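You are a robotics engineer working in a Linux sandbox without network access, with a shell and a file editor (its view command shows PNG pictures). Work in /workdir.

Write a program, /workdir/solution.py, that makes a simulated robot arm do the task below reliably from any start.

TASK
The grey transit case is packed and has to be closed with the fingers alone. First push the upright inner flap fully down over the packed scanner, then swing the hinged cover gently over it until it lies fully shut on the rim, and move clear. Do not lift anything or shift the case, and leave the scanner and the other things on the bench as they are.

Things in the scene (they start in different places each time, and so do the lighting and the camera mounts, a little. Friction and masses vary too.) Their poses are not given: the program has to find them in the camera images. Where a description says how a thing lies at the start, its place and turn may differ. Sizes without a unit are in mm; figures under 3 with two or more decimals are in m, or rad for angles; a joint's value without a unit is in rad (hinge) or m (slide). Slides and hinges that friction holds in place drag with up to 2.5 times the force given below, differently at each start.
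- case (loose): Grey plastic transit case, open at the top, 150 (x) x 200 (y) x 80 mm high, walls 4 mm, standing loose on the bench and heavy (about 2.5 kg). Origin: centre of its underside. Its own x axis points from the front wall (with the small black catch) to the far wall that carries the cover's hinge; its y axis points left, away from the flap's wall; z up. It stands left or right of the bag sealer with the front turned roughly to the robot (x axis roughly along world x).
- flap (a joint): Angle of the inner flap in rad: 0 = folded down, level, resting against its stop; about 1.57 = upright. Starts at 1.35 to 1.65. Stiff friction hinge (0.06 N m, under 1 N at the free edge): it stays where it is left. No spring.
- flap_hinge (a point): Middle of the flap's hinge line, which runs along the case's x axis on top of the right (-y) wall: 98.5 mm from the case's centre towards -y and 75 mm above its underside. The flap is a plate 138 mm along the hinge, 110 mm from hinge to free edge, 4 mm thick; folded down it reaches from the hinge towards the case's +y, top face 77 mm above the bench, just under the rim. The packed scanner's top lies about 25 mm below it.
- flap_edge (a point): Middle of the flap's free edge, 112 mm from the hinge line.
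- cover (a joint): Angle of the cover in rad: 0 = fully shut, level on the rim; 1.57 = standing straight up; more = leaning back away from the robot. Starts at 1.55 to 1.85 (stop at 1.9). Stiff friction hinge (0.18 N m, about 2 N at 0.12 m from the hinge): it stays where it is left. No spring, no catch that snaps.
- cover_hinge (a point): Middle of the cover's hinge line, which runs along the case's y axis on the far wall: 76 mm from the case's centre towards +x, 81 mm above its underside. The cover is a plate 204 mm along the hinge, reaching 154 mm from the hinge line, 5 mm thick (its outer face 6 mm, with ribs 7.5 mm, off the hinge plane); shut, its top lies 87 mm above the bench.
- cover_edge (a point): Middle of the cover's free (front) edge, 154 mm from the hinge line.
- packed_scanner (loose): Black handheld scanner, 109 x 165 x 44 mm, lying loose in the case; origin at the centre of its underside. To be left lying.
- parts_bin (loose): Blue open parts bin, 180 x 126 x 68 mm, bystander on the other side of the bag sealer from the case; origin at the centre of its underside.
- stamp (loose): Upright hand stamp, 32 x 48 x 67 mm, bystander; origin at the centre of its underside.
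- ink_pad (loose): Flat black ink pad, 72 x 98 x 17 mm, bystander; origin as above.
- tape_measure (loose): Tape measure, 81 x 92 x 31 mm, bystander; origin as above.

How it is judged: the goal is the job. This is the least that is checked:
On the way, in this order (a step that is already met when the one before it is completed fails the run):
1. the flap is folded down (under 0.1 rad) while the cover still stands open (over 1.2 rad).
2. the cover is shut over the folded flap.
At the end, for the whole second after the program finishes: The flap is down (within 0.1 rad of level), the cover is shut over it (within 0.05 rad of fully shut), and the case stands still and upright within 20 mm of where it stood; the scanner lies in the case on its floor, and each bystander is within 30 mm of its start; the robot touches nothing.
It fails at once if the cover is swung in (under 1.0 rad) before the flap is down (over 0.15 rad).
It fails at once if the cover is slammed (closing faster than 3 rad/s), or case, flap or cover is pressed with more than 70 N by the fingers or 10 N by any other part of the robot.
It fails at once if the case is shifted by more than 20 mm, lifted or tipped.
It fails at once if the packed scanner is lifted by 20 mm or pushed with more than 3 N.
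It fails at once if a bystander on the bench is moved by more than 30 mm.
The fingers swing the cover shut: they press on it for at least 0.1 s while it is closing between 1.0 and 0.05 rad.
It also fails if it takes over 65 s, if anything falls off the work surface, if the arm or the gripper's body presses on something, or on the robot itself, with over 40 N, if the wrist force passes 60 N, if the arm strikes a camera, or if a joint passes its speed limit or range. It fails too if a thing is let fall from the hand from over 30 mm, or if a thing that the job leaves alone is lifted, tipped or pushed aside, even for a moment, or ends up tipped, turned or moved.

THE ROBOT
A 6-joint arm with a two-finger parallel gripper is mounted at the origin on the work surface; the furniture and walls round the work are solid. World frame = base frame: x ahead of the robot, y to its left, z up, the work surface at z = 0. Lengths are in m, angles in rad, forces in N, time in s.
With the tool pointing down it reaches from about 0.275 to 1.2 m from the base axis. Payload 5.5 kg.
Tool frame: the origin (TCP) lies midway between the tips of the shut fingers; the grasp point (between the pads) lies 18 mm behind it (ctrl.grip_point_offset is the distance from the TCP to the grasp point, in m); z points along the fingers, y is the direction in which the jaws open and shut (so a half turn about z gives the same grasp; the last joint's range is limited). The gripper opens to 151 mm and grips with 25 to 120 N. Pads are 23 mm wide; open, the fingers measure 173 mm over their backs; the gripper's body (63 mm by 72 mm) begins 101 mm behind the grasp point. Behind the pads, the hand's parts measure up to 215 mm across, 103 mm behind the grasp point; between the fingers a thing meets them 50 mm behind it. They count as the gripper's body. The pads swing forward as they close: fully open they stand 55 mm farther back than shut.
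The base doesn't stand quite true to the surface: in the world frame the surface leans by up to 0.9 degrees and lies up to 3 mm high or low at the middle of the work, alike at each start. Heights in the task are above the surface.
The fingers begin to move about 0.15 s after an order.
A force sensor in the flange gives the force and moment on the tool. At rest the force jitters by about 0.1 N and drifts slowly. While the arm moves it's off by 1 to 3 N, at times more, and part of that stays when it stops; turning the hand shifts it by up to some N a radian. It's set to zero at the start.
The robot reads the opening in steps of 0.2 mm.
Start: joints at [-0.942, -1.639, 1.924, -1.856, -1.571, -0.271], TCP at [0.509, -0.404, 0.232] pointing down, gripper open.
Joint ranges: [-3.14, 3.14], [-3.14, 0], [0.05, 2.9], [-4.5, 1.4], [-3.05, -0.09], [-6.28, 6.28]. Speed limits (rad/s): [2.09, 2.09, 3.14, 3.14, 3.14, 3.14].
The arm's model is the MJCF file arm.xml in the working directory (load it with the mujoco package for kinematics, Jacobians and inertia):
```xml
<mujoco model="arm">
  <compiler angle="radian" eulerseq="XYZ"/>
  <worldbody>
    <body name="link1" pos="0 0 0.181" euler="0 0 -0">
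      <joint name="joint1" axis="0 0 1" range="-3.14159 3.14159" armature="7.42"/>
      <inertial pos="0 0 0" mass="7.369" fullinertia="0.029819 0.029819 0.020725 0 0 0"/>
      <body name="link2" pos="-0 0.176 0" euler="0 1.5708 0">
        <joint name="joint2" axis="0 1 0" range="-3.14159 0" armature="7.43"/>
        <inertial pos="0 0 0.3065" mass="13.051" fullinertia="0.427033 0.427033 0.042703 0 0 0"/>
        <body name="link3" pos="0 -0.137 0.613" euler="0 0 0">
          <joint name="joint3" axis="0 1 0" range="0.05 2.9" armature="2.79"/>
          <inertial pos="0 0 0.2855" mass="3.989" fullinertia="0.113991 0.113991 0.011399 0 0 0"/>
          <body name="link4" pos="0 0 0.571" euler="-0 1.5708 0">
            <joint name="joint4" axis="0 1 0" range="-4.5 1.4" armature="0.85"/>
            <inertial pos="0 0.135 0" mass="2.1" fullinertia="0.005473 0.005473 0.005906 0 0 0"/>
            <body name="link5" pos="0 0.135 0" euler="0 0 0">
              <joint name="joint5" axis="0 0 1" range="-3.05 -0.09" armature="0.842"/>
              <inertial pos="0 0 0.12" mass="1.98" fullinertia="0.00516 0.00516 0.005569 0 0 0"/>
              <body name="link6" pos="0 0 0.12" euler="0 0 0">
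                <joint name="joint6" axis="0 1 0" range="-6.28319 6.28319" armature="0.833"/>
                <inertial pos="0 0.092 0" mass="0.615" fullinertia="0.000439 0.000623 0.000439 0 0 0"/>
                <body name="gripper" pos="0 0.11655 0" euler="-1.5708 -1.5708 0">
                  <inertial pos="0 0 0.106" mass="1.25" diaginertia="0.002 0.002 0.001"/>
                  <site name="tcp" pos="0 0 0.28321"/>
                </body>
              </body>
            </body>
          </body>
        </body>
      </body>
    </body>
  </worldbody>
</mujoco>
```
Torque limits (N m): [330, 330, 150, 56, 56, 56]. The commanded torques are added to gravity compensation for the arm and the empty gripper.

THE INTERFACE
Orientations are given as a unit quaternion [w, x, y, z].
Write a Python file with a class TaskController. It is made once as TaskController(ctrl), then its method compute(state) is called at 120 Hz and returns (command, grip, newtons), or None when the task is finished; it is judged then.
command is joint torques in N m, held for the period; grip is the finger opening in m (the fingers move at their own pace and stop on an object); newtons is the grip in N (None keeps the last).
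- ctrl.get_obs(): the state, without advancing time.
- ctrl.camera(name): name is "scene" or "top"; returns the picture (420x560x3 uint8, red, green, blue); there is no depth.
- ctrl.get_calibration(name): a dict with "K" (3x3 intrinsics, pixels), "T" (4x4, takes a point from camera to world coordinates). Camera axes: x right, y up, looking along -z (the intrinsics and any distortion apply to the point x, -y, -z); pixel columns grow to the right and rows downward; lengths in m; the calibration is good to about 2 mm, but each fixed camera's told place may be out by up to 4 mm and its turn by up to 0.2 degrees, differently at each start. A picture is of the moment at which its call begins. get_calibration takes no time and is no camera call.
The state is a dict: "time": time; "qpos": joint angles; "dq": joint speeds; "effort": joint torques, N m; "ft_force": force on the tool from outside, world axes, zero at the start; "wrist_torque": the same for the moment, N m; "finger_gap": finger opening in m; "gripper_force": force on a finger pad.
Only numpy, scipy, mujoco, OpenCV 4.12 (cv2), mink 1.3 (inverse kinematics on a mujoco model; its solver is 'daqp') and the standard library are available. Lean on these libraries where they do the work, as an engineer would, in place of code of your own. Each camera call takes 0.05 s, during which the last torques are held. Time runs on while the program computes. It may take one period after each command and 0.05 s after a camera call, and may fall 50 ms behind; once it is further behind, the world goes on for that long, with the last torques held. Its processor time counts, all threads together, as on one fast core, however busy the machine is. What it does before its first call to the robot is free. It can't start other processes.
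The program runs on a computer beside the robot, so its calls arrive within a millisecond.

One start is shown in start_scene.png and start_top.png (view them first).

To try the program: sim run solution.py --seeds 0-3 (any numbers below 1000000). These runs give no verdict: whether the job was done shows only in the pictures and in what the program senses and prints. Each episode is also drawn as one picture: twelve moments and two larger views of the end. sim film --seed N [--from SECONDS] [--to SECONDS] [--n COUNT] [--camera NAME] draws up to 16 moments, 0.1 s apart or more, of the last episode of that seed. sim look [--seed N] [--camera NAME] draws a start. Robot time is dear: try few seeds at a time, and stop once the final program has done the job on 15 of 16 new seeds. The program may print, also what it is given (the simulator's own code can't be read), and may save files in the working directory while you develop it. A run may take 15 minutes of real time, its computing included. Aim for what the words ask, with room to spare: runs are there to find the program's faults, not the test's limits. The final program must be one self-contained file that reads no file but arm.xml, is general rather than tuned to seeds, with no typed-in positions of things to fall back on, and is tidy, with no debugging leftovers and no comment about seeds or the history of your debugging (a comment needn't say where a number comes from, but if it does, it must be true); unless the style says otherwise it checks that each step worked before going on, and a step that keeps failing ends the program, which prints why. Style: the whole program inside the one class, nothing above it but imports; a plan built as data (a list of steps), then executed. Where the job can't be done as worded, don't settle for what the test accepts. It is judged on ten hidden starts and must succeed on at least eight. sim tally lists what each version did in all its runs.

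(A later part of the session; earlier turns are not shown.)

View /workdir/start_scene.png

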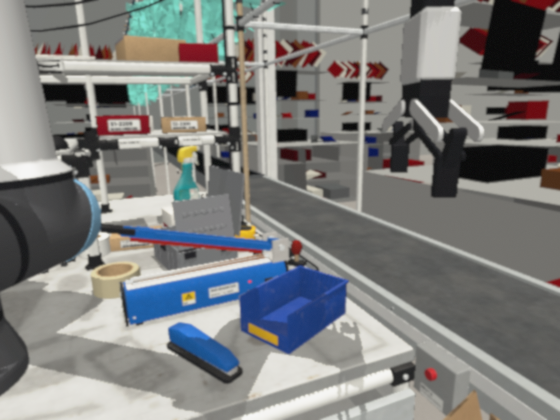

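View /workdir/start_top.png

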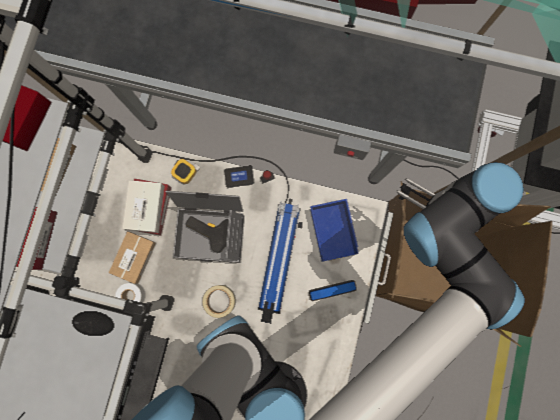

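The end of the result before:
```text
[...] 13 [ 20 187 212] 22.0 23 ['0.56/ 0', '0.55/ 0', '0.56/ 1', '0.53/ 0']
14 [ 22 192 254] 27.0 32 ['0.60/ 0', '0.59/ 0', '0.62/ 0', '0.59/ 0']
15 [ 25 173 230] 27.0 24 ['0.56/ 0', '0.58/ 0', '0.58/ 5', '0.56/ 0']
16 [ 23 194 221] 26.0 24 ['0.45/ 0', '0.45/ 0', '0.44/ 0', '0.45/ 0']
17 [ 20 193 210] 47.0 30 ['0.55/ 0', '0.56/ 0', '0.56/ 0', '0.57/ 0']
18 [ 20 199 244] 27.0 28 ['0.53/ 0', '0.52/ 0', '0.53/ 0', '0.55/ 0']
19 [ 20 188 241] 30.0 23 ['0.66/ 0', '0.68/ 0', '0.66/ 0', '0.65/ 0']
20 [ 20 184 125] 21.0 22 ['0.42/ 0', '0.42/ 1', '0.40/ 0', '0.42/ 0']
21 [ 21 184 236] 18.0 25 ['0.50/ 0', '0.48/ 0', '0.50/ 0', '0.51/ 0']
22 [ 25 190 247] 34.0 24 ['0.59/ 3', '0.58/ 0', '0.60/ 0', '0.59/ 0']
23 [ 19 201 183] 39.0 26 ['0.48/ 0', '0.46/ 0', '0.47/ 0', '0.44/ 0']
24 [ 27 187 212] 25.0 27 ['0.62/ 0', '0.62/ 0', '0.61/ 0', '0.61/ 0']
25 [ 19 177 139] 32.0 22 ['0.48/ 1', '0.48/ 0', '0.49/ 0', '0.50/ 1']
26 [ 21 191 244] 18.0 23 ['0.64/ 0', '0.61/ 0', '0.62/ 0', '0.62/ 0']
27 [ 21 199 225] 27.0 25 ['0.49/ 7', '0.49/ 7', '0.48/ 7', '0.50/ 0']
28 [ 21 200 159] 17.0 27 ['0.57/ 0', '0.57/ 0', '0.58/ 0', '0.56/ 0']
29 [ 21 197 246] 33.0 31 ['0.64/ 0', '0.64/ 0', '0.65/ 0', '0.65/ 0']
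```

```bash
cd /workdir; sim run solution.py --seeds 1000-1007
```

```text
seed 1000: ran (29.41 s)
  peaks (forces smoothed over 0.04 s; joint_speed as a share of its limit): {'wrist_N': 11.34, 'joint_speed': 0.23}
  printed:
    Case at x 0.481, y -0.204, yaw -0.36, cover 1.56 (support 0.52).
    The flap is on its stop, -1.1 mm from the expected height.
    The cover is on its stop, +0.2 mm from the expected height.
    Shut cover seen 1 mm from where the case was found (support 0.74).
    The case is closed.
seed 1001: ran (32.37 s)
  peaks (forces smoothed over 0.04 s; joint_speed as a share of its limit): {'wrist_N': 11.55, 'joint_speed': 0.3}
  printed:
    Case at x 0.436, y 0.178, yaw 0.48, cover 1.64 (support 0.57).
    The flap is on its stop, -0.7 mm from the expected height.
    The cover is on its stop, +0.3 mm from the expected height.
    Shut cover seen 6 mm from where the case was found (support 0.56).
    The case is closed.
seed 1002: ran (29.29 s)
  peaks (forces smoothed over 0.04 s; joint_speed as a share of its limit): {'wrist_N': 11.7, 'joint_speed': 0.28}
  printed:
    Case at x 0.490, y -0.199, yaw -0.09, cover 1.72 (support 0.52).
    The flap is on its stop, -1.2 mm from the expected height.
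    The cover is on its stop, +0.2 mm from the expected height.
    Shut cover seen 8 mm from where the case was found (support 0.65).
    The case is closed.
seed 1003: ran (32.3 s)
  peaks (forces smoothed over 0.04 s; joint_speed as a share of its limit): {'wrist_N': 11.57, 'joint_speed': 0.31}
  printed:
    Case at x 0.415, y 0.192, yaw 0.39, cover 1.86 (support 0.60).
    The flap is on its stop, -0.6 mm from the expected height.
    The cover is on its stop, +0.3 mm from the expected height.
    Shut cover seen 8 mm from where the case was found (support 0.63).
    The case is closed.
seed 1004: ran (31.52 s)
  peaks (forces smoothed over 0.04 s; joint_speed as a share of its limit): {'wrist_N': 11.83, 'joint_speed': 0.31}
  printed:
    Case at x 0.489, y 0.143, yaw -0.04, cover 1.68 (support 0.54).
    The flap is on its stop, -1.0 mm from the expected height.
    The cover is on its stop, +0.2 mm from the expected height.
    Shut cover seen 1 mm from where the case was found (support 0.72).
    The case is closed.
seed 1005: ran (32.18 s)
  peaks (forces smoothed over 0.04 s; joint_speed as a share of its limit): {'wrist_N': 11.47, 'joint_speed': 0.32}
  printed:
    Case at x 0.506, y 0.167, yaw -0.05, cover 1.75 (support 0.60).
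    The flap is on its stop, -1.1 mm from the expected height.
    The cover is on its stop, +0.2 mm from the expected height.
    Shut cover seen 9 mm from where the case was found (support 0.67).
    The case is closed.
seed 1006: ran (29.6 s)
  peaks (forces smoothed over 0.04 s; joint_speed as a share of its limit): {'wrist_N': 11.12, 'joint_speed': 0.23}
  printed:
    Case at x 0.509, y -0.202, yaw -0.32, cover 1.61 (support 0.50).
    The flap is on its stop, -1.3 mm from the expected height.
    The cover is on its stop, +0.2 mm from the expected height.
    Shut cover seen 6 mm from where the case was found (support 0.68).
    The case is closed.
seed 1007: ran (29.22 s)
  peaks (forces smoothed over 0.04 s; joint_speed as a share of its limit): {'wrist_N': 11.38, 'joint_speed': 0.29}
  printed:
    Case at x 0.467, y -0.189, yaw -0.11, cover 1.65 (support 0.41).
    The flap is on its stop, -1.1 mm from the expected height.
    The cover is on its stop, +0.3 mm from the expected height.
    Shut cover seen 6 mm from where the case was found (support 0.63).
    The case is closed.
seed 1000 drawn, picture: /workdir/pics/film_43_1000.png
seed 1001 drawn, picture: /workdir/pics/film_43_1001.png
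seed 1002 drawn, picture: /workdir/pics/film_43_1002.png
seed 1003 drawn, picture: /workdir/pics/film_43_1003.png
seed 1004 drawn, picture: /workdir/pics/film_43_1004.png
seed 1005 drawn, picture: /workdir/pics/film_43_1005.png
seed 1006 drawn, picture: /workdir/pics/film_43_1006.png
seed 1007 drawn, picture: /workdir/pics/film_43_1007.png
8 run
```

```bash
cd /workdir; for s in 1000 1001 1002 1003 1004 1005 1006 1007; do sim film --seed $s --from 0 --to 40 --n 2 --camera top; done; python3 -c "
import cv2,glob
for f in sorted(glob.glob('pics/part_*_100*')): print(f,cv2.imread(f).shape)"
```

View /workdir/pics/film_43_1005.png

```text
picture: /workdir/pics/part_1_1000.png
picture: /workdir/pics/part_2_1001.png
picture: /workdir/pics/part_3_1002.png
picture: /workdir/pics/part_4_1003.png
picture: /workdir/pics/part_5_1004.png
picture: /workdir/pics/part_6_1005.png
picture: /workdir/pics/part_7_1006.png
picture: /workdir/pics/part_8_1007.png
pics/part_1_1000.png (450, 1200, 3)
pics/part_2_1001.png (450, 1200, 3)
pics/part_3_1002.png (450, 1200, 3)
pics/part_4_1003.png (450, 1200, 3)
pics/part_5_1004.png (450, 1200, 3)
pics/part_6_1005.png (450, 1200, 3)
pics/part_7_1006.png (450, 1200, 3)
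pics/part_8_1007.png (450, 1200, 3)
```

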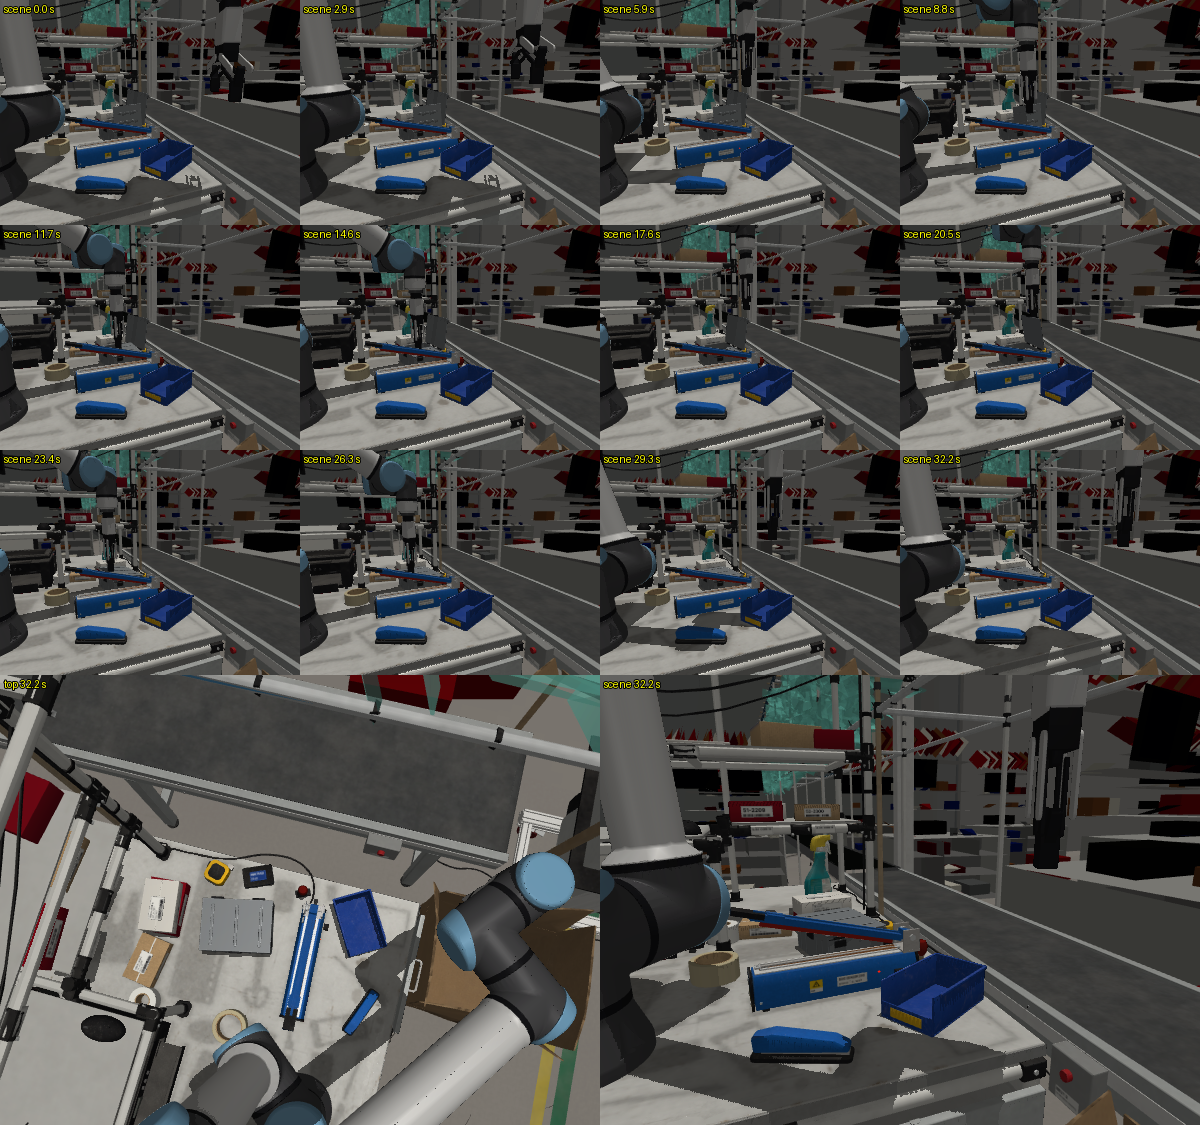

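```bash
cd /workdir; sim run solution.py --seeds 1008-1015 | grep -v drawn; for s in $(seq 1008 1015); do sim film --seed $s --from 0 --to 40 --n 2 --camera top >/dev/null; done; python3 -c "
import cv2,glob,numpy as np
R=[]
for s in range(1000,1016):
    im=cv2.imread(glob.glob(f'pics/part_*_{s}.png')[0]); a,b=im[160:350,130:440],im[160:350,730:1040]
    R.append(np.hstack([a,b,cv2.convertScaleAbs(cv2.absdiff(a,b),alpha=4)]))
cv2.imwrite('pics/a.png',np.hstack([np.vstack(R[:8]),np.vstack(R[8:])]))"
```

View /workdir/pics/a.png

```text
seed 1008: ran (32.24 s)
  peaks (forces smoothed over 0.04 s; joint_speed as a share of its limit): {'wrist_N': 11.3, 'joint_speed': 0.34}
  printed:
    Case at x 0.499, y 0.178, yaw -0.46, cover 1.65 (support 0.60).
    The flap is on its stop, -1.0 mm from the expected height.
    The cover is on its stop, +0.2 mm from the expected height.
    Shut cover seen 6 mm from where the case was found (support 0.64).
    The case is closed.
seed 1009: ran (32.17 s)
  peaks (forces smoothed over 0.04 s; joint_speed as a share of its limit): {'wrist_N': 11.59, 'joint_speed': 0.32}
  printed:
    Case at x 0.532, y 0.183, yaw -0.05, cover 1.77 (support 0.57).
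    The flap is on its stop, -1.2 mm from the expected height.
    The cover is on its stop, +0.2 mm from the expected height.
    Shut cover seen 4 mm from where the case was found (support 0.71).
    The case is closed.
seed 1010: ran (31.64 s)
  peaks (forces smoothed over 0.04 s; joint_speed as a share of its limit): {'wrist_N': 11.32, 'joint_speed': 0.33}
  printed:
    Case at x 0.534, y 0.202, yaw -0.11, cover 1.66 (support 0.57).
    The flap is on its stop, -1.2 mm from the expected height.
    The cover is on its stop, +0.2 mm from the expected height.
    Shut cover seen 7 mm from where the case was found (support 0.68).
    The case is closed.
seed 1011: ran (29.24 s)
  peaks (forces smoothed over 0.04 s; joint_speed as a share of its limit): {'wrist_N': 12.35, 'joint_speed': 0.22}
  printed:
    Case at x 0.500, y -0.232, yaw -0.29, cover 1.62 (support 0.51).
    The flap is on its stop, -1.3 mm from the expected height.
    The cover is on its stop, +0.2 mm from the expected height.
    Shut cover seen 2 mm from where the case was found (support 0.81).
    The case is closed.
seed 1012: ran (32.15 s)
  peaks (forces smoothed over 0.04 s; joint_speed as a share of its limit): {'wrist_N': 11.5, 'joint_speed': 0.31}
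  printed:
    Case at x 0.416, y 0.176, yaw 0.31, cover 1.75 (support 0.65).
    The flap is on its stop, -0.6 mm from the expected height.
    The cover is on its stop, +0.3 mm from the expected height.
    Shut cover seen 1 mm from where the case was found (support 0.60).
    The case is closed.
seed 1013: ran (32.02 s)
  peaks (forces smoothed over 0.04 s; joint_speed as a share of its limit): {'wrist_N': 11.41, 'joint_speed': 0.31}
  printed:
    Case at x 0.531, y 0.152, yaw 0.09, cover 1.62 (support 0.65).
    The flap is on its stop, -1.3 mm from the expected height.
    The cover is on its stop, +0.3 mm from the expected height.
    Shut cover seen 3 mm from where the case was found (support 0.62).
    The case is closed.
seed 1014: ran (32.22 s)
  peaks (forces smoothed over 0.04 s; joint_speed as a share of its limit): {'wrist_N': 12.06, 'joint_speed': 0.34}
  printed:
    Case at x 0.402, y 0.206, yaw 0.21, cover 1.59 (support 0.58).
    The flap is on its stop, -0.4 mm from the expected height.
    The cover is on its stop, +0.3 mm from the expected height.
    Shut cover seen 9 mm from where the case was found (support 0.57).
    The case is closed.
seed 1015: ran (29.13 s)
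  peaks (forces smoothed over 0.04 s; joint_speed as a share of its limit): {'wrist_N': 11.03, 'joint_speed': 0.28}
  printed:
    Case at x 0.421, y -0.196, yaw -0.26, cover 1.70 (support 0.50).
    The flap is on its stop, -0.8 mm from the expected height.
    The cover is on its stop, +0.3 mm from the expected height.
    Shut cover seen 10 mm from where the case was found (support 0.71).
    The case is closed.
8 run
```

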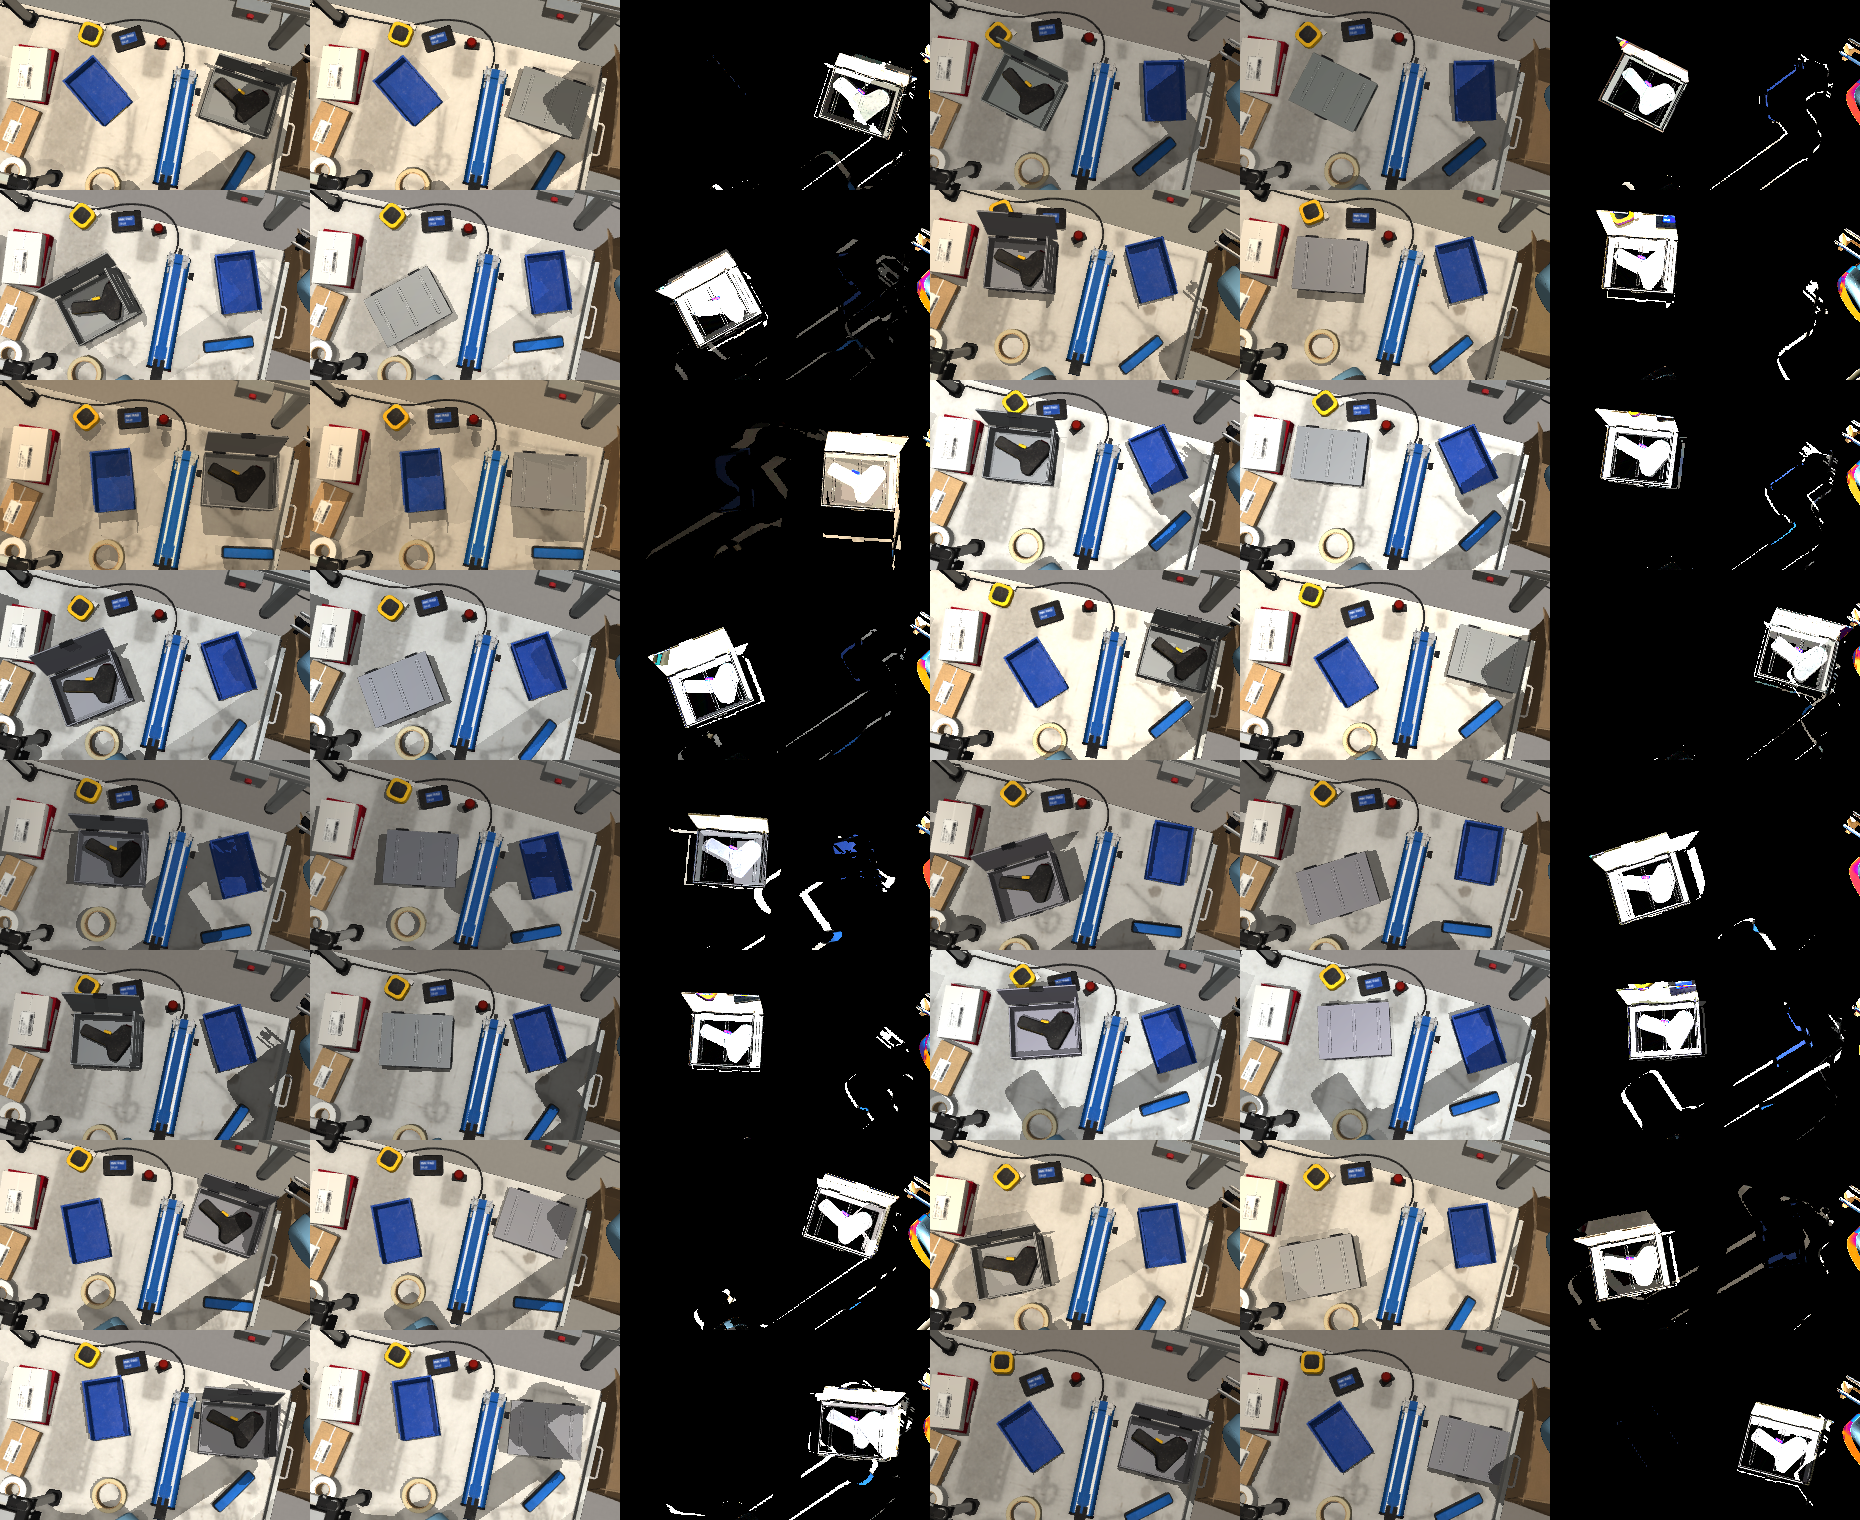

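```bash
cd /workdir; for s in 1015 1002 1014 1005 1003; do sim film --seed $s --from 0 --to 40 --n 2 --camera scene; done | awk '{print $2}' > side.txt; python3 -c "
import cv2,numpy as np
R=[]
for i,f in enumerate(open('side.txt').read().split()):
    im=cv2.imread(f); x,y,w,h=(200,250,240,160) if i<2 else (110,190,180,120)
    a,b=im[y:y+h,x:x+w],im[y:y+h,x+600:x+600+w]
    R.append(cv2.resize(np.hstack([a,b,cv2.convertScaleAbs(cv2.absdiff(a,b),alpha=6)]),(1440,320),interpolation=cv2.INTER_NEAREST))
cv2.imwrite('pics/a.png',np.vstack(R))"; sim tally solution.py | tail -30; cat solution.py
```

View /workdir/pics/a.png

```text
version 1, cap.py: 30 runs, on seeds 0-29; peak wrist force 0 N, highest fall 0 mm, largest shift of a thing to be left alone 0 mm
version 2, dev.py: 1 runs, on seeds 0; peak wrist force 15 N, highest fall 0 mm, largest shift of a thing to be left alone 0 mm
version 3, dev.py: 4 runs, on seeds 1,6,17,20; peak wrist force 12 N, highest fall 0 mm, largest shift of a thing to be left alone 0 mm
version 4, solution.py as it stands: 16 runs, on seeds 1000-1015; peak wrist force 12 N, highest fall 0 mm, largest shift of a thing to be left alone 0 mm
import cv2
import mink
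import mujoco
import numpy as np
from scipy.spatial.transform import Rotation


class TaskController:
    """Closes the transit case with the tips of the shut fingers, pointing down.

    A wire model fitted to the top picture gives the case's pose. The fingertips go down behind
    each plate (flap, then cover), follow the arc round its hinge and feel for its stop; the
    height of the stop tells whether the plate lies level.

    The plan is a list of steps, each a list of actions. An action is a generator that yields
    once per control period and raises RuntimeError if it did not work.
    """

    PERIOD = 1 / 120
    UP = np.array([0.0, 0.0, 1.0])

    # The case, in its own frame.
    CASE_HALF = np.array([0.075, 0.100])
    RIM, WALL, SCANNER_TOP = 0.080, 0.004, 0.048
    # reach: hinge to free edge when shut; face: outer face off the hinge plane; widest: largest
    # opening angle; radius and aside: where the fingertips push, from the middle of the hinge.
    FLAP = dict(name="flap", hinge=np.array([0.0, -0.0985, 0.075]), reach=np.array([0.0, 1.0, 0.0]),
                length=0.112, face=0.002, widest=1.65, radius=0.090, aside=np.array([-0.010, 0.0, 0.0]))
    COVER = dict(name="cover", hinge=np.array([0.076, 0.0, 0.081]), reach=np.array([-1.0, 0.0, 0.0]),
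                 length=0.154, face=0.006, widest=1.90, radius=0.127, aside=np.zeros(3), half_width=0.102)

    TIP_HALF = 0.0115      # half the width of the shut fingertips
    CLEARANCE = 0.020      # from a plate at its widest to the fingers coming down behind it
    TRAVEL_HEIGHT = 0.285  # above the upright cover
    HOVER = 0.012          # height over a plate's stop at which the slow press begins
    # Kinds of move as (mean speed, force that stops it). Travel turns the hand, which shifts the sensor's zero.
    TRAVEL, LOWER, SWING = (0.20, 20.0), (0.07, 8.0), (0.045, 12.0)
    PRESS_SPEED, STOP_FORCE = 0.008, 10.0
    MIN_SUPPORT = 0.35     # least agreement between the picture and the wire model
    TRIES = 3
    LAST_RETRY_TIME = 42.0

    def __init__(self, ctrl):
        self.ctrl = ctrl
        cv2.setNumThreads(1)
        self.rng = np.random.default_rng(0)
        self.model = mujoco.MjModel.from_xml_path("arm.xml")
        self.data = mujoco.MjData(self.model)
        self.reference = mink.Configuration(self.model)
        self.ik_task = mink.FrameTask("tcp", "site", position_cost=1.0, orientation_cost=0.5)
        self.ik_limits = [mink.ConfigurationLimit(self.model)]
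        self.reference_speed = np.zeros(6)
        self.error_sum = np.zeros(6)
        self.state = None
        self.target = None        # commanded TCP [x, y, z, yaw]
        self.grip = None
        self.case = None          # [x, y, yaw, cover angle]
        self.free_force = np.zeros(3)
        self.stop_offsets = {}    # plate name: height of its stop over the nominal height
        self.run = None

    # ---------------------------------------------------------------- plan

    def build_plan(self, home):
        """Steps as (name, actions); an action is (method, arguments...)."""
        def closing(plate, datum, tolerance):
            path = self.swing_path(plate)
            above = np.r_[path[0, :2], self.TRAVEL_HEIGHT]
            return [(self.move_by_case, [above], self.TRAVEL),
                    (self.tare,),
                    (self.move_by_case, path[:1], self.LOWER),
                    (self.move_by_case, path, self.SWING),
                    (self.press_to_stop, plate, datum, tolerance),
                    (self.rise,)]

        # The flap's tolerance allows for the uneven bench; the cover is measured against the flap.
        return [("find the case", [(self.find_case,)]),
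                ("shut the fingers", [(self.rise,), (self.shut_fingers,)]),
                ("fold the flap down", closing(self.FLAP, None, 0.008)),
                ("swing the cover shut", closing(self.COVER, "flap", 0.004)),
                ("move clear", [(self.move, [np.r_[home[:2], self.TRAVEL_HEIGHT, home[3]]], self.TRAVEL)]),
                ("inspect the case", [(self.inspect,)])]

    def execute(self, plan):
        for name, actions in plan:
            for attempt in range(1, self.TRIES + 1):
                fault = yield from self.attempt(actions)
                if fault is None:
                    break
                print(f"{name}, try {attempt}: {fault}")
                stuck = yield from self.attempt([(self.rise,)])
                if stuck or attempt == self.TRIES or self.state["time"] > self.LAST_RETRY_TIME:
                    print(f"Stopped: could not {name}: {stuck or fault}")
                    return
        print("The case is closed.")

    @staticmethod
    def attempt(actions):
        """Runs the actions in turn; returns what went wrong, or None."""
        try:
            for method, *arguments in actions:
                yield from method(*arguments)
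        except RuntimeError as fault:
            return str(fault)
        return None

    def swing_path(self, plate):
        """TCP path in the case frame: level from behind the plate, then round its hinge.
        The fingertips' leading edge keeps its distance from the hinge, so it hardly slides."""
        radius, face, widest = plate["radius"], plate["face"], plate["widest"]
        angles = np.linspace(np.pi / 2, np.arcsin(self.HOVER / radius), 200)
        behind = plate["length"] * np.cos(widest) - face - self.CLEARANCE
        out = np.r_[behind, radius * np.cos(angles) - face * np.sin(angles)] - self.TIP_HALF
        up = np.r_[radius, radius * np.sin(angles) + face * np.cos(angles)]
        return plate["hinge"] + plate["aside"] + np.outer(out, plate["reach"]) + np.outer(up, self.UP)

    # ---------------------------------------------------------------- arm control

    def compute(self, state):
        self.state = state
        self.data.qpos[:], self.data.qvel[:] = state["qpos"], state["dq"]
        mujoco.mj_forward(self.model, self.data)
        if self.run is None:
            tcp = self.data.site("tcp")
            self.target = np.r_[tcp.xpos, np.arctan2(tcp.xmat[3], tcp.xmat[0])]
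            self.grip = state["finger_gap"]
            self.reference.update(self.data.qpos)
            self.advance_reference()
            self.run = self.execute(self.build_plan(self.target.copy()))
        try:
            next(self.run)
        except StopIteration:
            return None
        return self.servo(), self.grip, 40.0

    def advance_reference(self):
        """Bring the reference joints to the target; returns their speed over this period."""
        turn = Rotation.from_euler("xz", [np.pi, self.target[3]]).as_matrix()
        self.ik_task.set_target(mink.SE3.from_rotation_and_translation(mink.SO3.from_matrix(turn), self.target[:3]))
        speed = mink.solve_ik(self.reference, [self.ik_task], self.PERIOD, "daqp", damping=1e-6, limits=self.ik_limits)
        self.reference.integrate_inplace(speed, self.PERIOD)
        return speed

    def servo(self):
        """Torques that follow the reference: inertia-weighted joint PID with feed-forward."""
        speed = self.advance_reference()
        acceleration = np.clip((speed - self.reference_speed) / self.PERIOD, -5, 5)
        self.reference_speed = speed
        error = self.reference.q - self.data.qpos
        self.error_sum = np.clip(self.error_sum + error * self.PERIOD, -0.002, 0.002)
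        acceleration += 700 * error + 45 * (speed - self.data.qvel) + 2500 * self.error_sum
        torque = np.zeros(6)
        mujoco.mj_mulM(self.model, self.data, torque, acceleration)
        return torque

    def force(self):
        return np.asarray(self.state["ft_force"]) - self.free_force

    # ---------------------------------------------------------------- actions

    def wait(self, seconds):
        for _ in range(round(seconds / self.PERIOD)):
            yield

    def tare(self):
        yield from self.wait(0.2)
        self.free_force = np.array(self.state["ft_force"])

    def shut_fingers(self):
        self.grip = 0.0
        for _ in self.wait(4.0):
            if self.state["finger_gap"] < 0.002:
                return
            yield
        raise RuntimeError("the fingers did not shut")

    def move(self, waypoints, kind):
        """Smooth move through world [x, y, z, yaw] waypoints; stops on a bump."""
        speed, bump_force = kind
        path = np.vstack([self.target, waypoints])
        distance = np.r_[0, np.cumsum(np.linalg.norm(np.diff(path, axis=0) * [1, 1, 1, 0.25], axis=1))]
        periods = round(max(distance[-1] / speed, 1.2) / self.PERIOD)
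        limit = bump_force + np.linalg.norm(self.force())
        for t in np.linspace(0, 1, periods):
            done = distance[-1] * t ** 3 * (10 - 15 * t + 6 * t * t)
            self.target = np.array([np.interp(done, distance, column) for column in path.T])
            yield
            if np.linalg.norm(self.force()) > limit:
                raise RuntimeError(f"the hand met an unexpected {np.linalg.norm(self.force()):.0f} N")
        if np.linalg.norm(self.data.site("tcp").xpos - self.target[:3]) > 0.005:
            raise RuntimeError("the hand did not reach its goal")

    def move_by_case(self, points, kind):
        """Move through case-frame points with the hand square to the case, by the smaller turn."""
        yaw = self.case[2] + np.pi * round((self.target[3] - self.case[2]) / np.pi)
        yield from self.move(np.c_[self.to_world(self.case, np.asarray(points)), [yaw] * len(points)], kind)

    def rise(self):
        yield from self.move([np.r_[self.target[:2], self.TRAVEL_HEIGHT, self.target[3]]], self.TRAVEL)

    def press_to_stop(self, plate, datum, tolerance):
        """Creep down until the plate will go no further, and check that it lies level there."""
        nominal = plate["hinge"][2] + plate["face"]
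        expected = nominal + self.stop_offsets.get(datum, 0.0)
        firm_periods, speed = 0, 0.0
        while firm_periods < 20:
            load = self.force()[2] / self.STOP_FORCE
            firm_periods = firm_periods + 1 if load > 0.8 else 0
            speed += 0.3 * (self.PRESS_SPEED * np.clip(1 - load, -1, 1) - speed)
            self.target[2] -= speed * self.PERIOD
            if self.target[2] < expected - tolerance - 0.003:
                raise RuntimeError(f"the {plate['name']} is not under the fingers")
            yield
        height = self.data.site("tcp").xpos[2]
        if height > expected + tolerance:
            raise RuntimeError(f"the {plate['name']} stops {1000 * (height - expected):.0f} mm too high")
        self.stop_offsets[plate["name"]] = height - nominal
        print(f"The {plate['name']} is on its stop, {1000 * (height - expected):+.1f} mm from the expected height.")

    def find_case(self):
        yield from self.wait(0.1)
        view = self.take_view()
        fits = [(0.0, None)]
        for spot in self.triggers(view)[:3]:
            fits.append((yield from self.fit_open_case(view, spot)))
        support, self.case = max(fits, key=lambda fit: fit[0])
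        if support < self.MIN_SUPPORT:
            raise RuntimeError(f"no open case in the top picture (best support {support:.2f})")
        print("Case at x {:.3f}, y {:.3f}, yaw {:.2f}, cover {:.2f} (support {:.2f}).".format(*self.case, support))

    def inspect(self):
        """Check from above that the scanner is hidden and the shut cover lies where the case stood."""
        yield from self.wait(0.3)
        view = self.take_view()
        if any(np.linalg.norm(spot - self.case[:2]) < self.CASE_HALF[0] for spot in self.triggers(view)):
            raise RuntimeError("the scanner can still be seen")
        support, pose = yield from self.refine(view, self.case, shut=True)
        shift = np.linalg.norm(pose[:2] - self.case[:2])
        if support < self.MIN_SUPPORT or shift > 0.020:
            raise RuntimeError(f"no shut cover is seen where the case stood (support {support:.2f})")
        print(f"Shut cover seen {1000 * shift:.0f} mm from where the case was found (support {support:.2f}).")

    # ---------------------------------------------------------------- vision

    @staticmethod
    def to_world(pose, points):
        """Case-frame points (n, 3) in the world, for one or many poses (..., [x, y, yaw])."""
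        x, y, yaw = (np.asarray(pose)[..., i, None] for i in range(3))
        px, py, pz = np.moveaxis(points, -1, 0)
        c, s = np.cos(yaw), np.sin(yaw)
        return np.stack(np.broadcast_arrays(x + c * px - s * py, y + s * px + c * py, pz), -1)

    @staticmethod
    def project(view, points):
        local = (points - view["T"][:3, 3]) @ view["T"][:3, :3] * [1, -1, -1]
        pixels = local @ view["K"].T
        return pixels[..., :2] / pixels[..., 2:]

    def take_view(self):
        """The top camera's calibration with its picture as log brightness and as HSV."""
        picture = self.ctrl.camera("top")
        calibration = self.ctrl.get_calibration("top")
        grey = np.float32(cv2.cvtColor(picture, cv2.COLOR_RGB2GRAY))
        return dict(K=np.asarray(calibration["K"]), T=np.asarray(calibration["T"]),
                    level=np.log(cv2.GaussianBlur(grey, (0, 0), 0.5) + 15),
                    hsv=cv2.cvtColor(picture, cv2.COLOR_RGB2HSV))

    def triggers(self, view):
        """World (x, y) of small yellow spots like the scanner's trigger, darkest surroundings first."""
        yellow = cv2.inRange(view["hsv"], (14, 105, 70), (36, 255, 255))
        _, _, stats, centres = cv2.connectedComponentsWithStats(yellow)
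        eye, spots = view["T"][:3, 3], []
        for area, centre in zip(stats[1:, cv2.CC_STAT_AREA], centres[1:]):
            if not 5 <= area <= 70:
                continue
            patch = cv2.getRectSubPix(view["hsv"], (17, 17), tuple(centre))
            ray = view["T"][:3, :3] @ (np.linalg.solve(view["K"], [*centre, 1]) * [1, -1, -1])
            place = (eye + ray * (self.SCANNER_TOP - eye[2]) / ray[2])[:2]
            if np.median(patch[..., 1]) < 80 and 0.275 < np.linalg.norm(place) < 1.0:
                spots.append((np.percentile(patch[..., 2], 25) / max(patch[8, 8, 2], 1), place))
        return [place for _, place in sorted(spots, key=lambda spot: spot[0])]

    def outline(self, cover, shut):
        """The case's lines seen from above for each cover angle, as (angles, lines, 2 ends, 3):
        steps in brightness (darker on their left) and thin bright ridges."""
        def loop(half, z):
            corners = np.c_[half * [[1, 1], [-1, 1], [-1, -1], [1, -1]], [z] * 4]
            sides = np.stack([corners, np.roll(corners, -1, 0)], 1)  # left, front, right, far
            return np.broadcast_to(sides, (len(cover), 4, 2, 3))

        lid = self.COVER
        if shut:
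            top = loop(np.array([lid["length"] / 2, lid["half_width"]]), lid["hinge"][2] + lid["face"])
            return top, top[:, :0]
        rim = loop(self.CASE_HALF, self.RIM)[:, :3]
        rim_top = loop(self.CASE_HALF - self.WALL / 2, self.RIM)[:, [0, 1, 3]]
        floor = loop(self.CASE_HALF - self.WALL, self.WALL)[:, [0, 3], ::-1]
        span = lid["length"] * (np.outer(np.cos(cover), lid["reach"]) + np.outer(np.sin(cover), self.UP))
        root = np.broadcast_to(lid["hinge"] - lid["reach"] * lid["face"] / 2, span.shape)
        side = np.array([0.0, lid["half_width"], 0.0])
        chain = np.stack([root - side, root - side + span, root + side + span, root + side], 1)
        return np.concatenate([rim, floor, np.stack([chain[:, :-1], chain[:, 1:]], 2)], 1), rim_top

    def match(self, view, poses, shut):
        """Support (0 to 1) that the picture gives each pose [x, y, yaw, cover angle]."""
        steps, ridges = self.outline(poses[:, 3], shut)
        lines = np.concatenate([steps, ridges], 1).reshape(len(poses), -1, 3)
        ends = np.float32(self.project(view, self.to_world(poses, lines)))
        start, along = ends[:, 0::2, None], (ends[:, 1::2] - ends[:, 0::2])[:, :, None]
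        length = np.linalg.norm(along, axis=-1, keepdims=True) + 1e-6
        pixels = start + along * np.linspace(0.04, 0.96, 20, dtype=np.float32)[:, None]
        across = along[..., ::-1] * np.float32([-1, 1]) / length
        left, middle, right = (
            cv2.remap(view["level"], (pixels + shift * across).reshape(len(poses), -1, 2), None,
                      cv2.INTER_LINEAR, borderMode=cv2.BORDER_REPLICATE).reshape(pixels.shape[:3])
            for shift in (-1.3, 0.0, 1.3))
        # The shut cover faces the light, and may be lighter than a shadow beside it.
        contrast = np.abs(right - left) if shut else right - left
        contrast[:, steps.shape[1]:] = 2.5 * (middle - np.maximum(left, right))[:, steps.shape[1]:]
        support = np.tanh(np.maximum(contrast, 0) / 0.35).mean(2)
        return np.average(support, axis=1, weights=length[..., 0, 0])

    def best_poses(self, view, poses, count):
        """The best-supported poses of the open case, worked out a little in each period."""
        support = []
        for first in range(0, len(poses), 400):
            support.extend(self.match(view, poses[first:first + 400], shut=False))
            yield
        return poses[np.argsort(support)[::-1][:count]]

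    def refine(self, view, pose, shut):
        """Cross-entropy search round a pose; returns (support, pose)."""
        spread = np.array([0.004, 0.004, 0.03, 0.05])
        for _ in range(7):
            poses = pose + spread * self.rng.standard_normal((200, 4))
            poses[0] = pose
            support = self.match(view, poses, shut)
            best = np.argsort(-support)[:12]
            pose, spread = poses[best[0]], 0.35 * spread + 0.6 * poses[best].std(0)
            yield
        return support[best[0]], pose

    def fit_open_case(self, view, spot):
        """Grid search, then refinement, for an open case that holds the spot; returns (support, pose)."""
        grid = np.mgrid[-0.055:0.04:0.005, -0.05:0.051:0.005, -0.7:0.71:0.05].reshape(3, -1).T
        poses = np.c_[grid[:, :2] + spot, grid[:, 2], np.full(len(grid), 1.7)]
        poses = yield from self.best_poses(view, poses, 300)
        angles = np.linspace(1.52, 1.9, 14)
        poses = np.c_[np.repeat(poses[:, :3], len(angles), 0), np.tile(angles, len(poses))]
        fits = []
        for pose in (yield from self.best_poses(view, poses, 6)):
            fits.append((yield from self.refine(view, pose, shut=False)))
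        return max(fits, key=lambda fit: fit[0])
```

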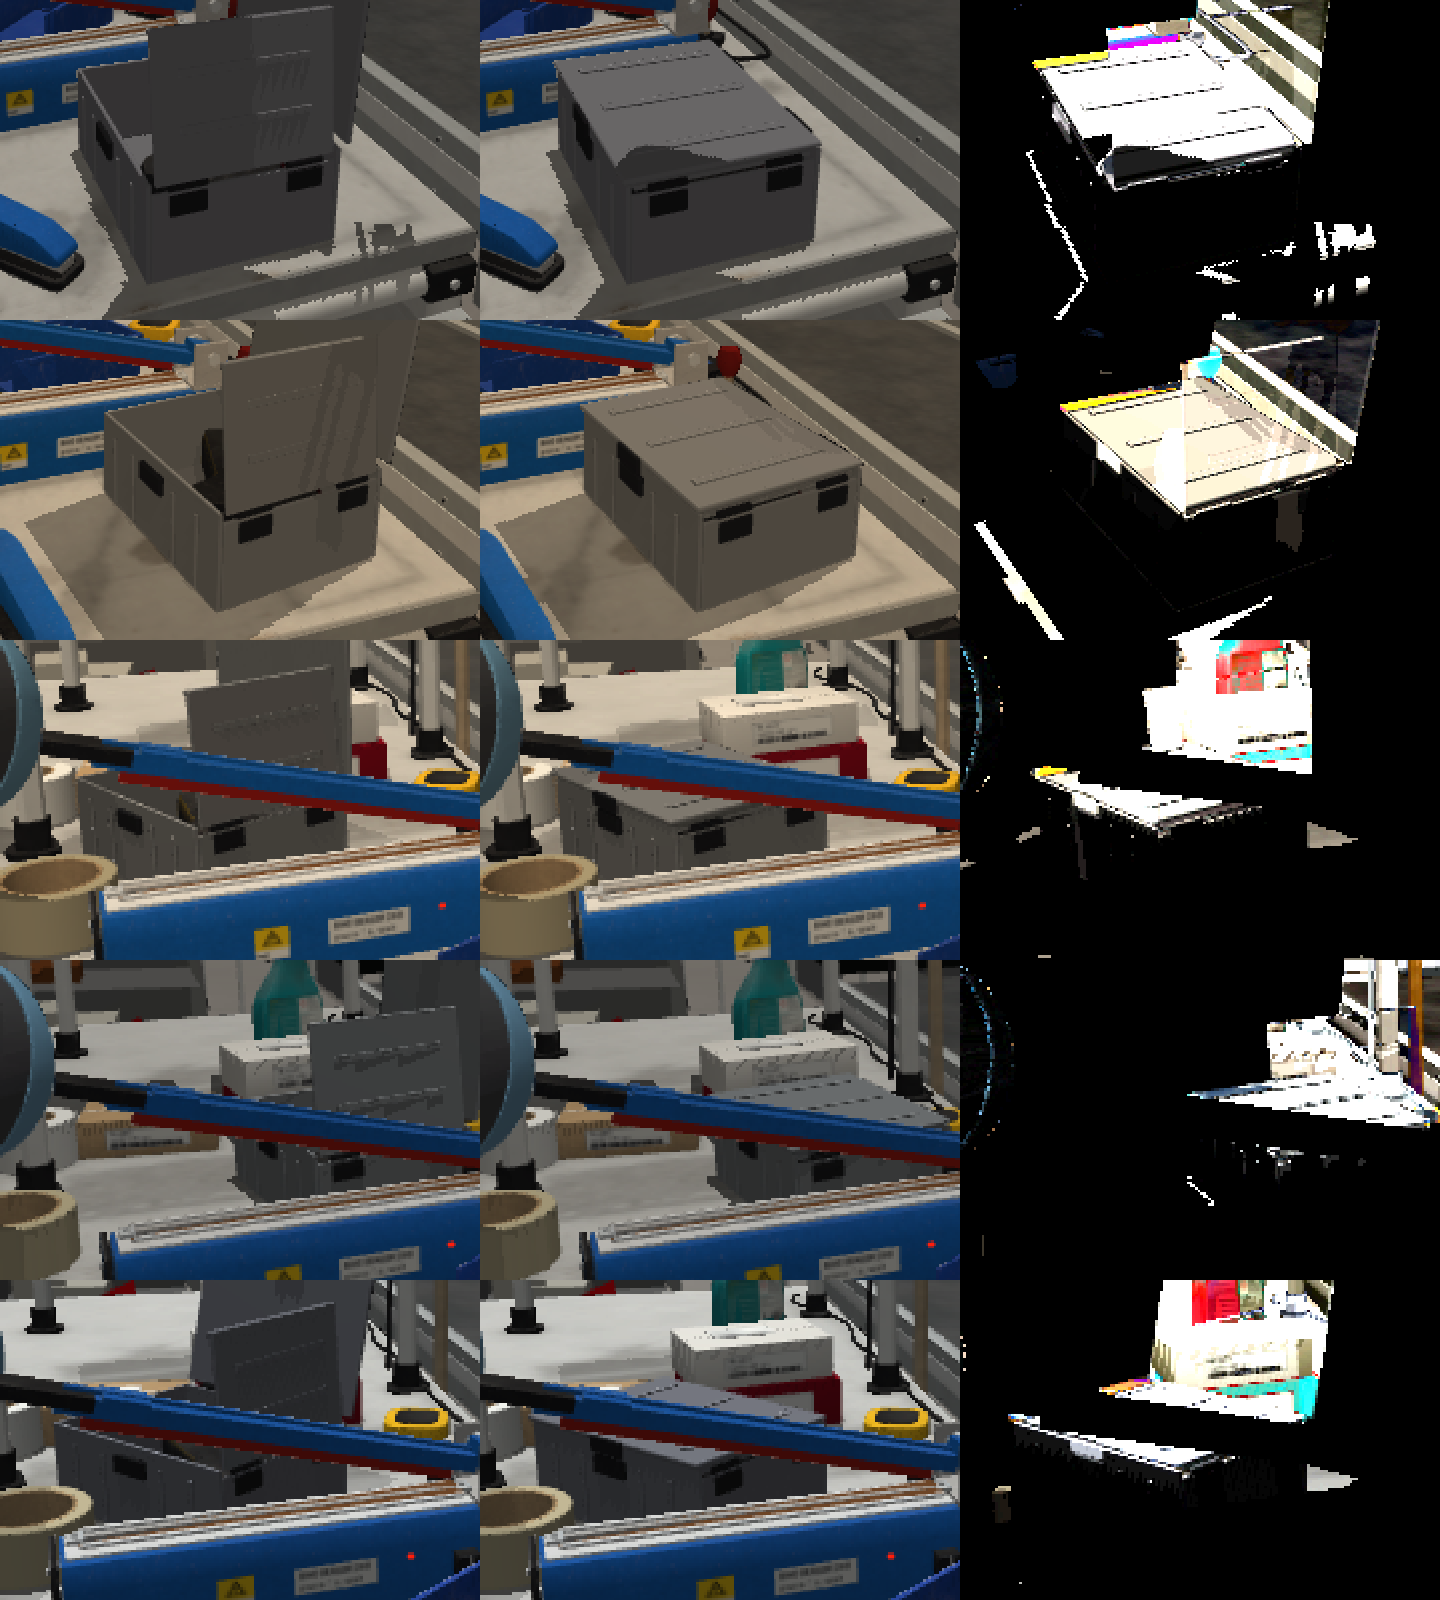

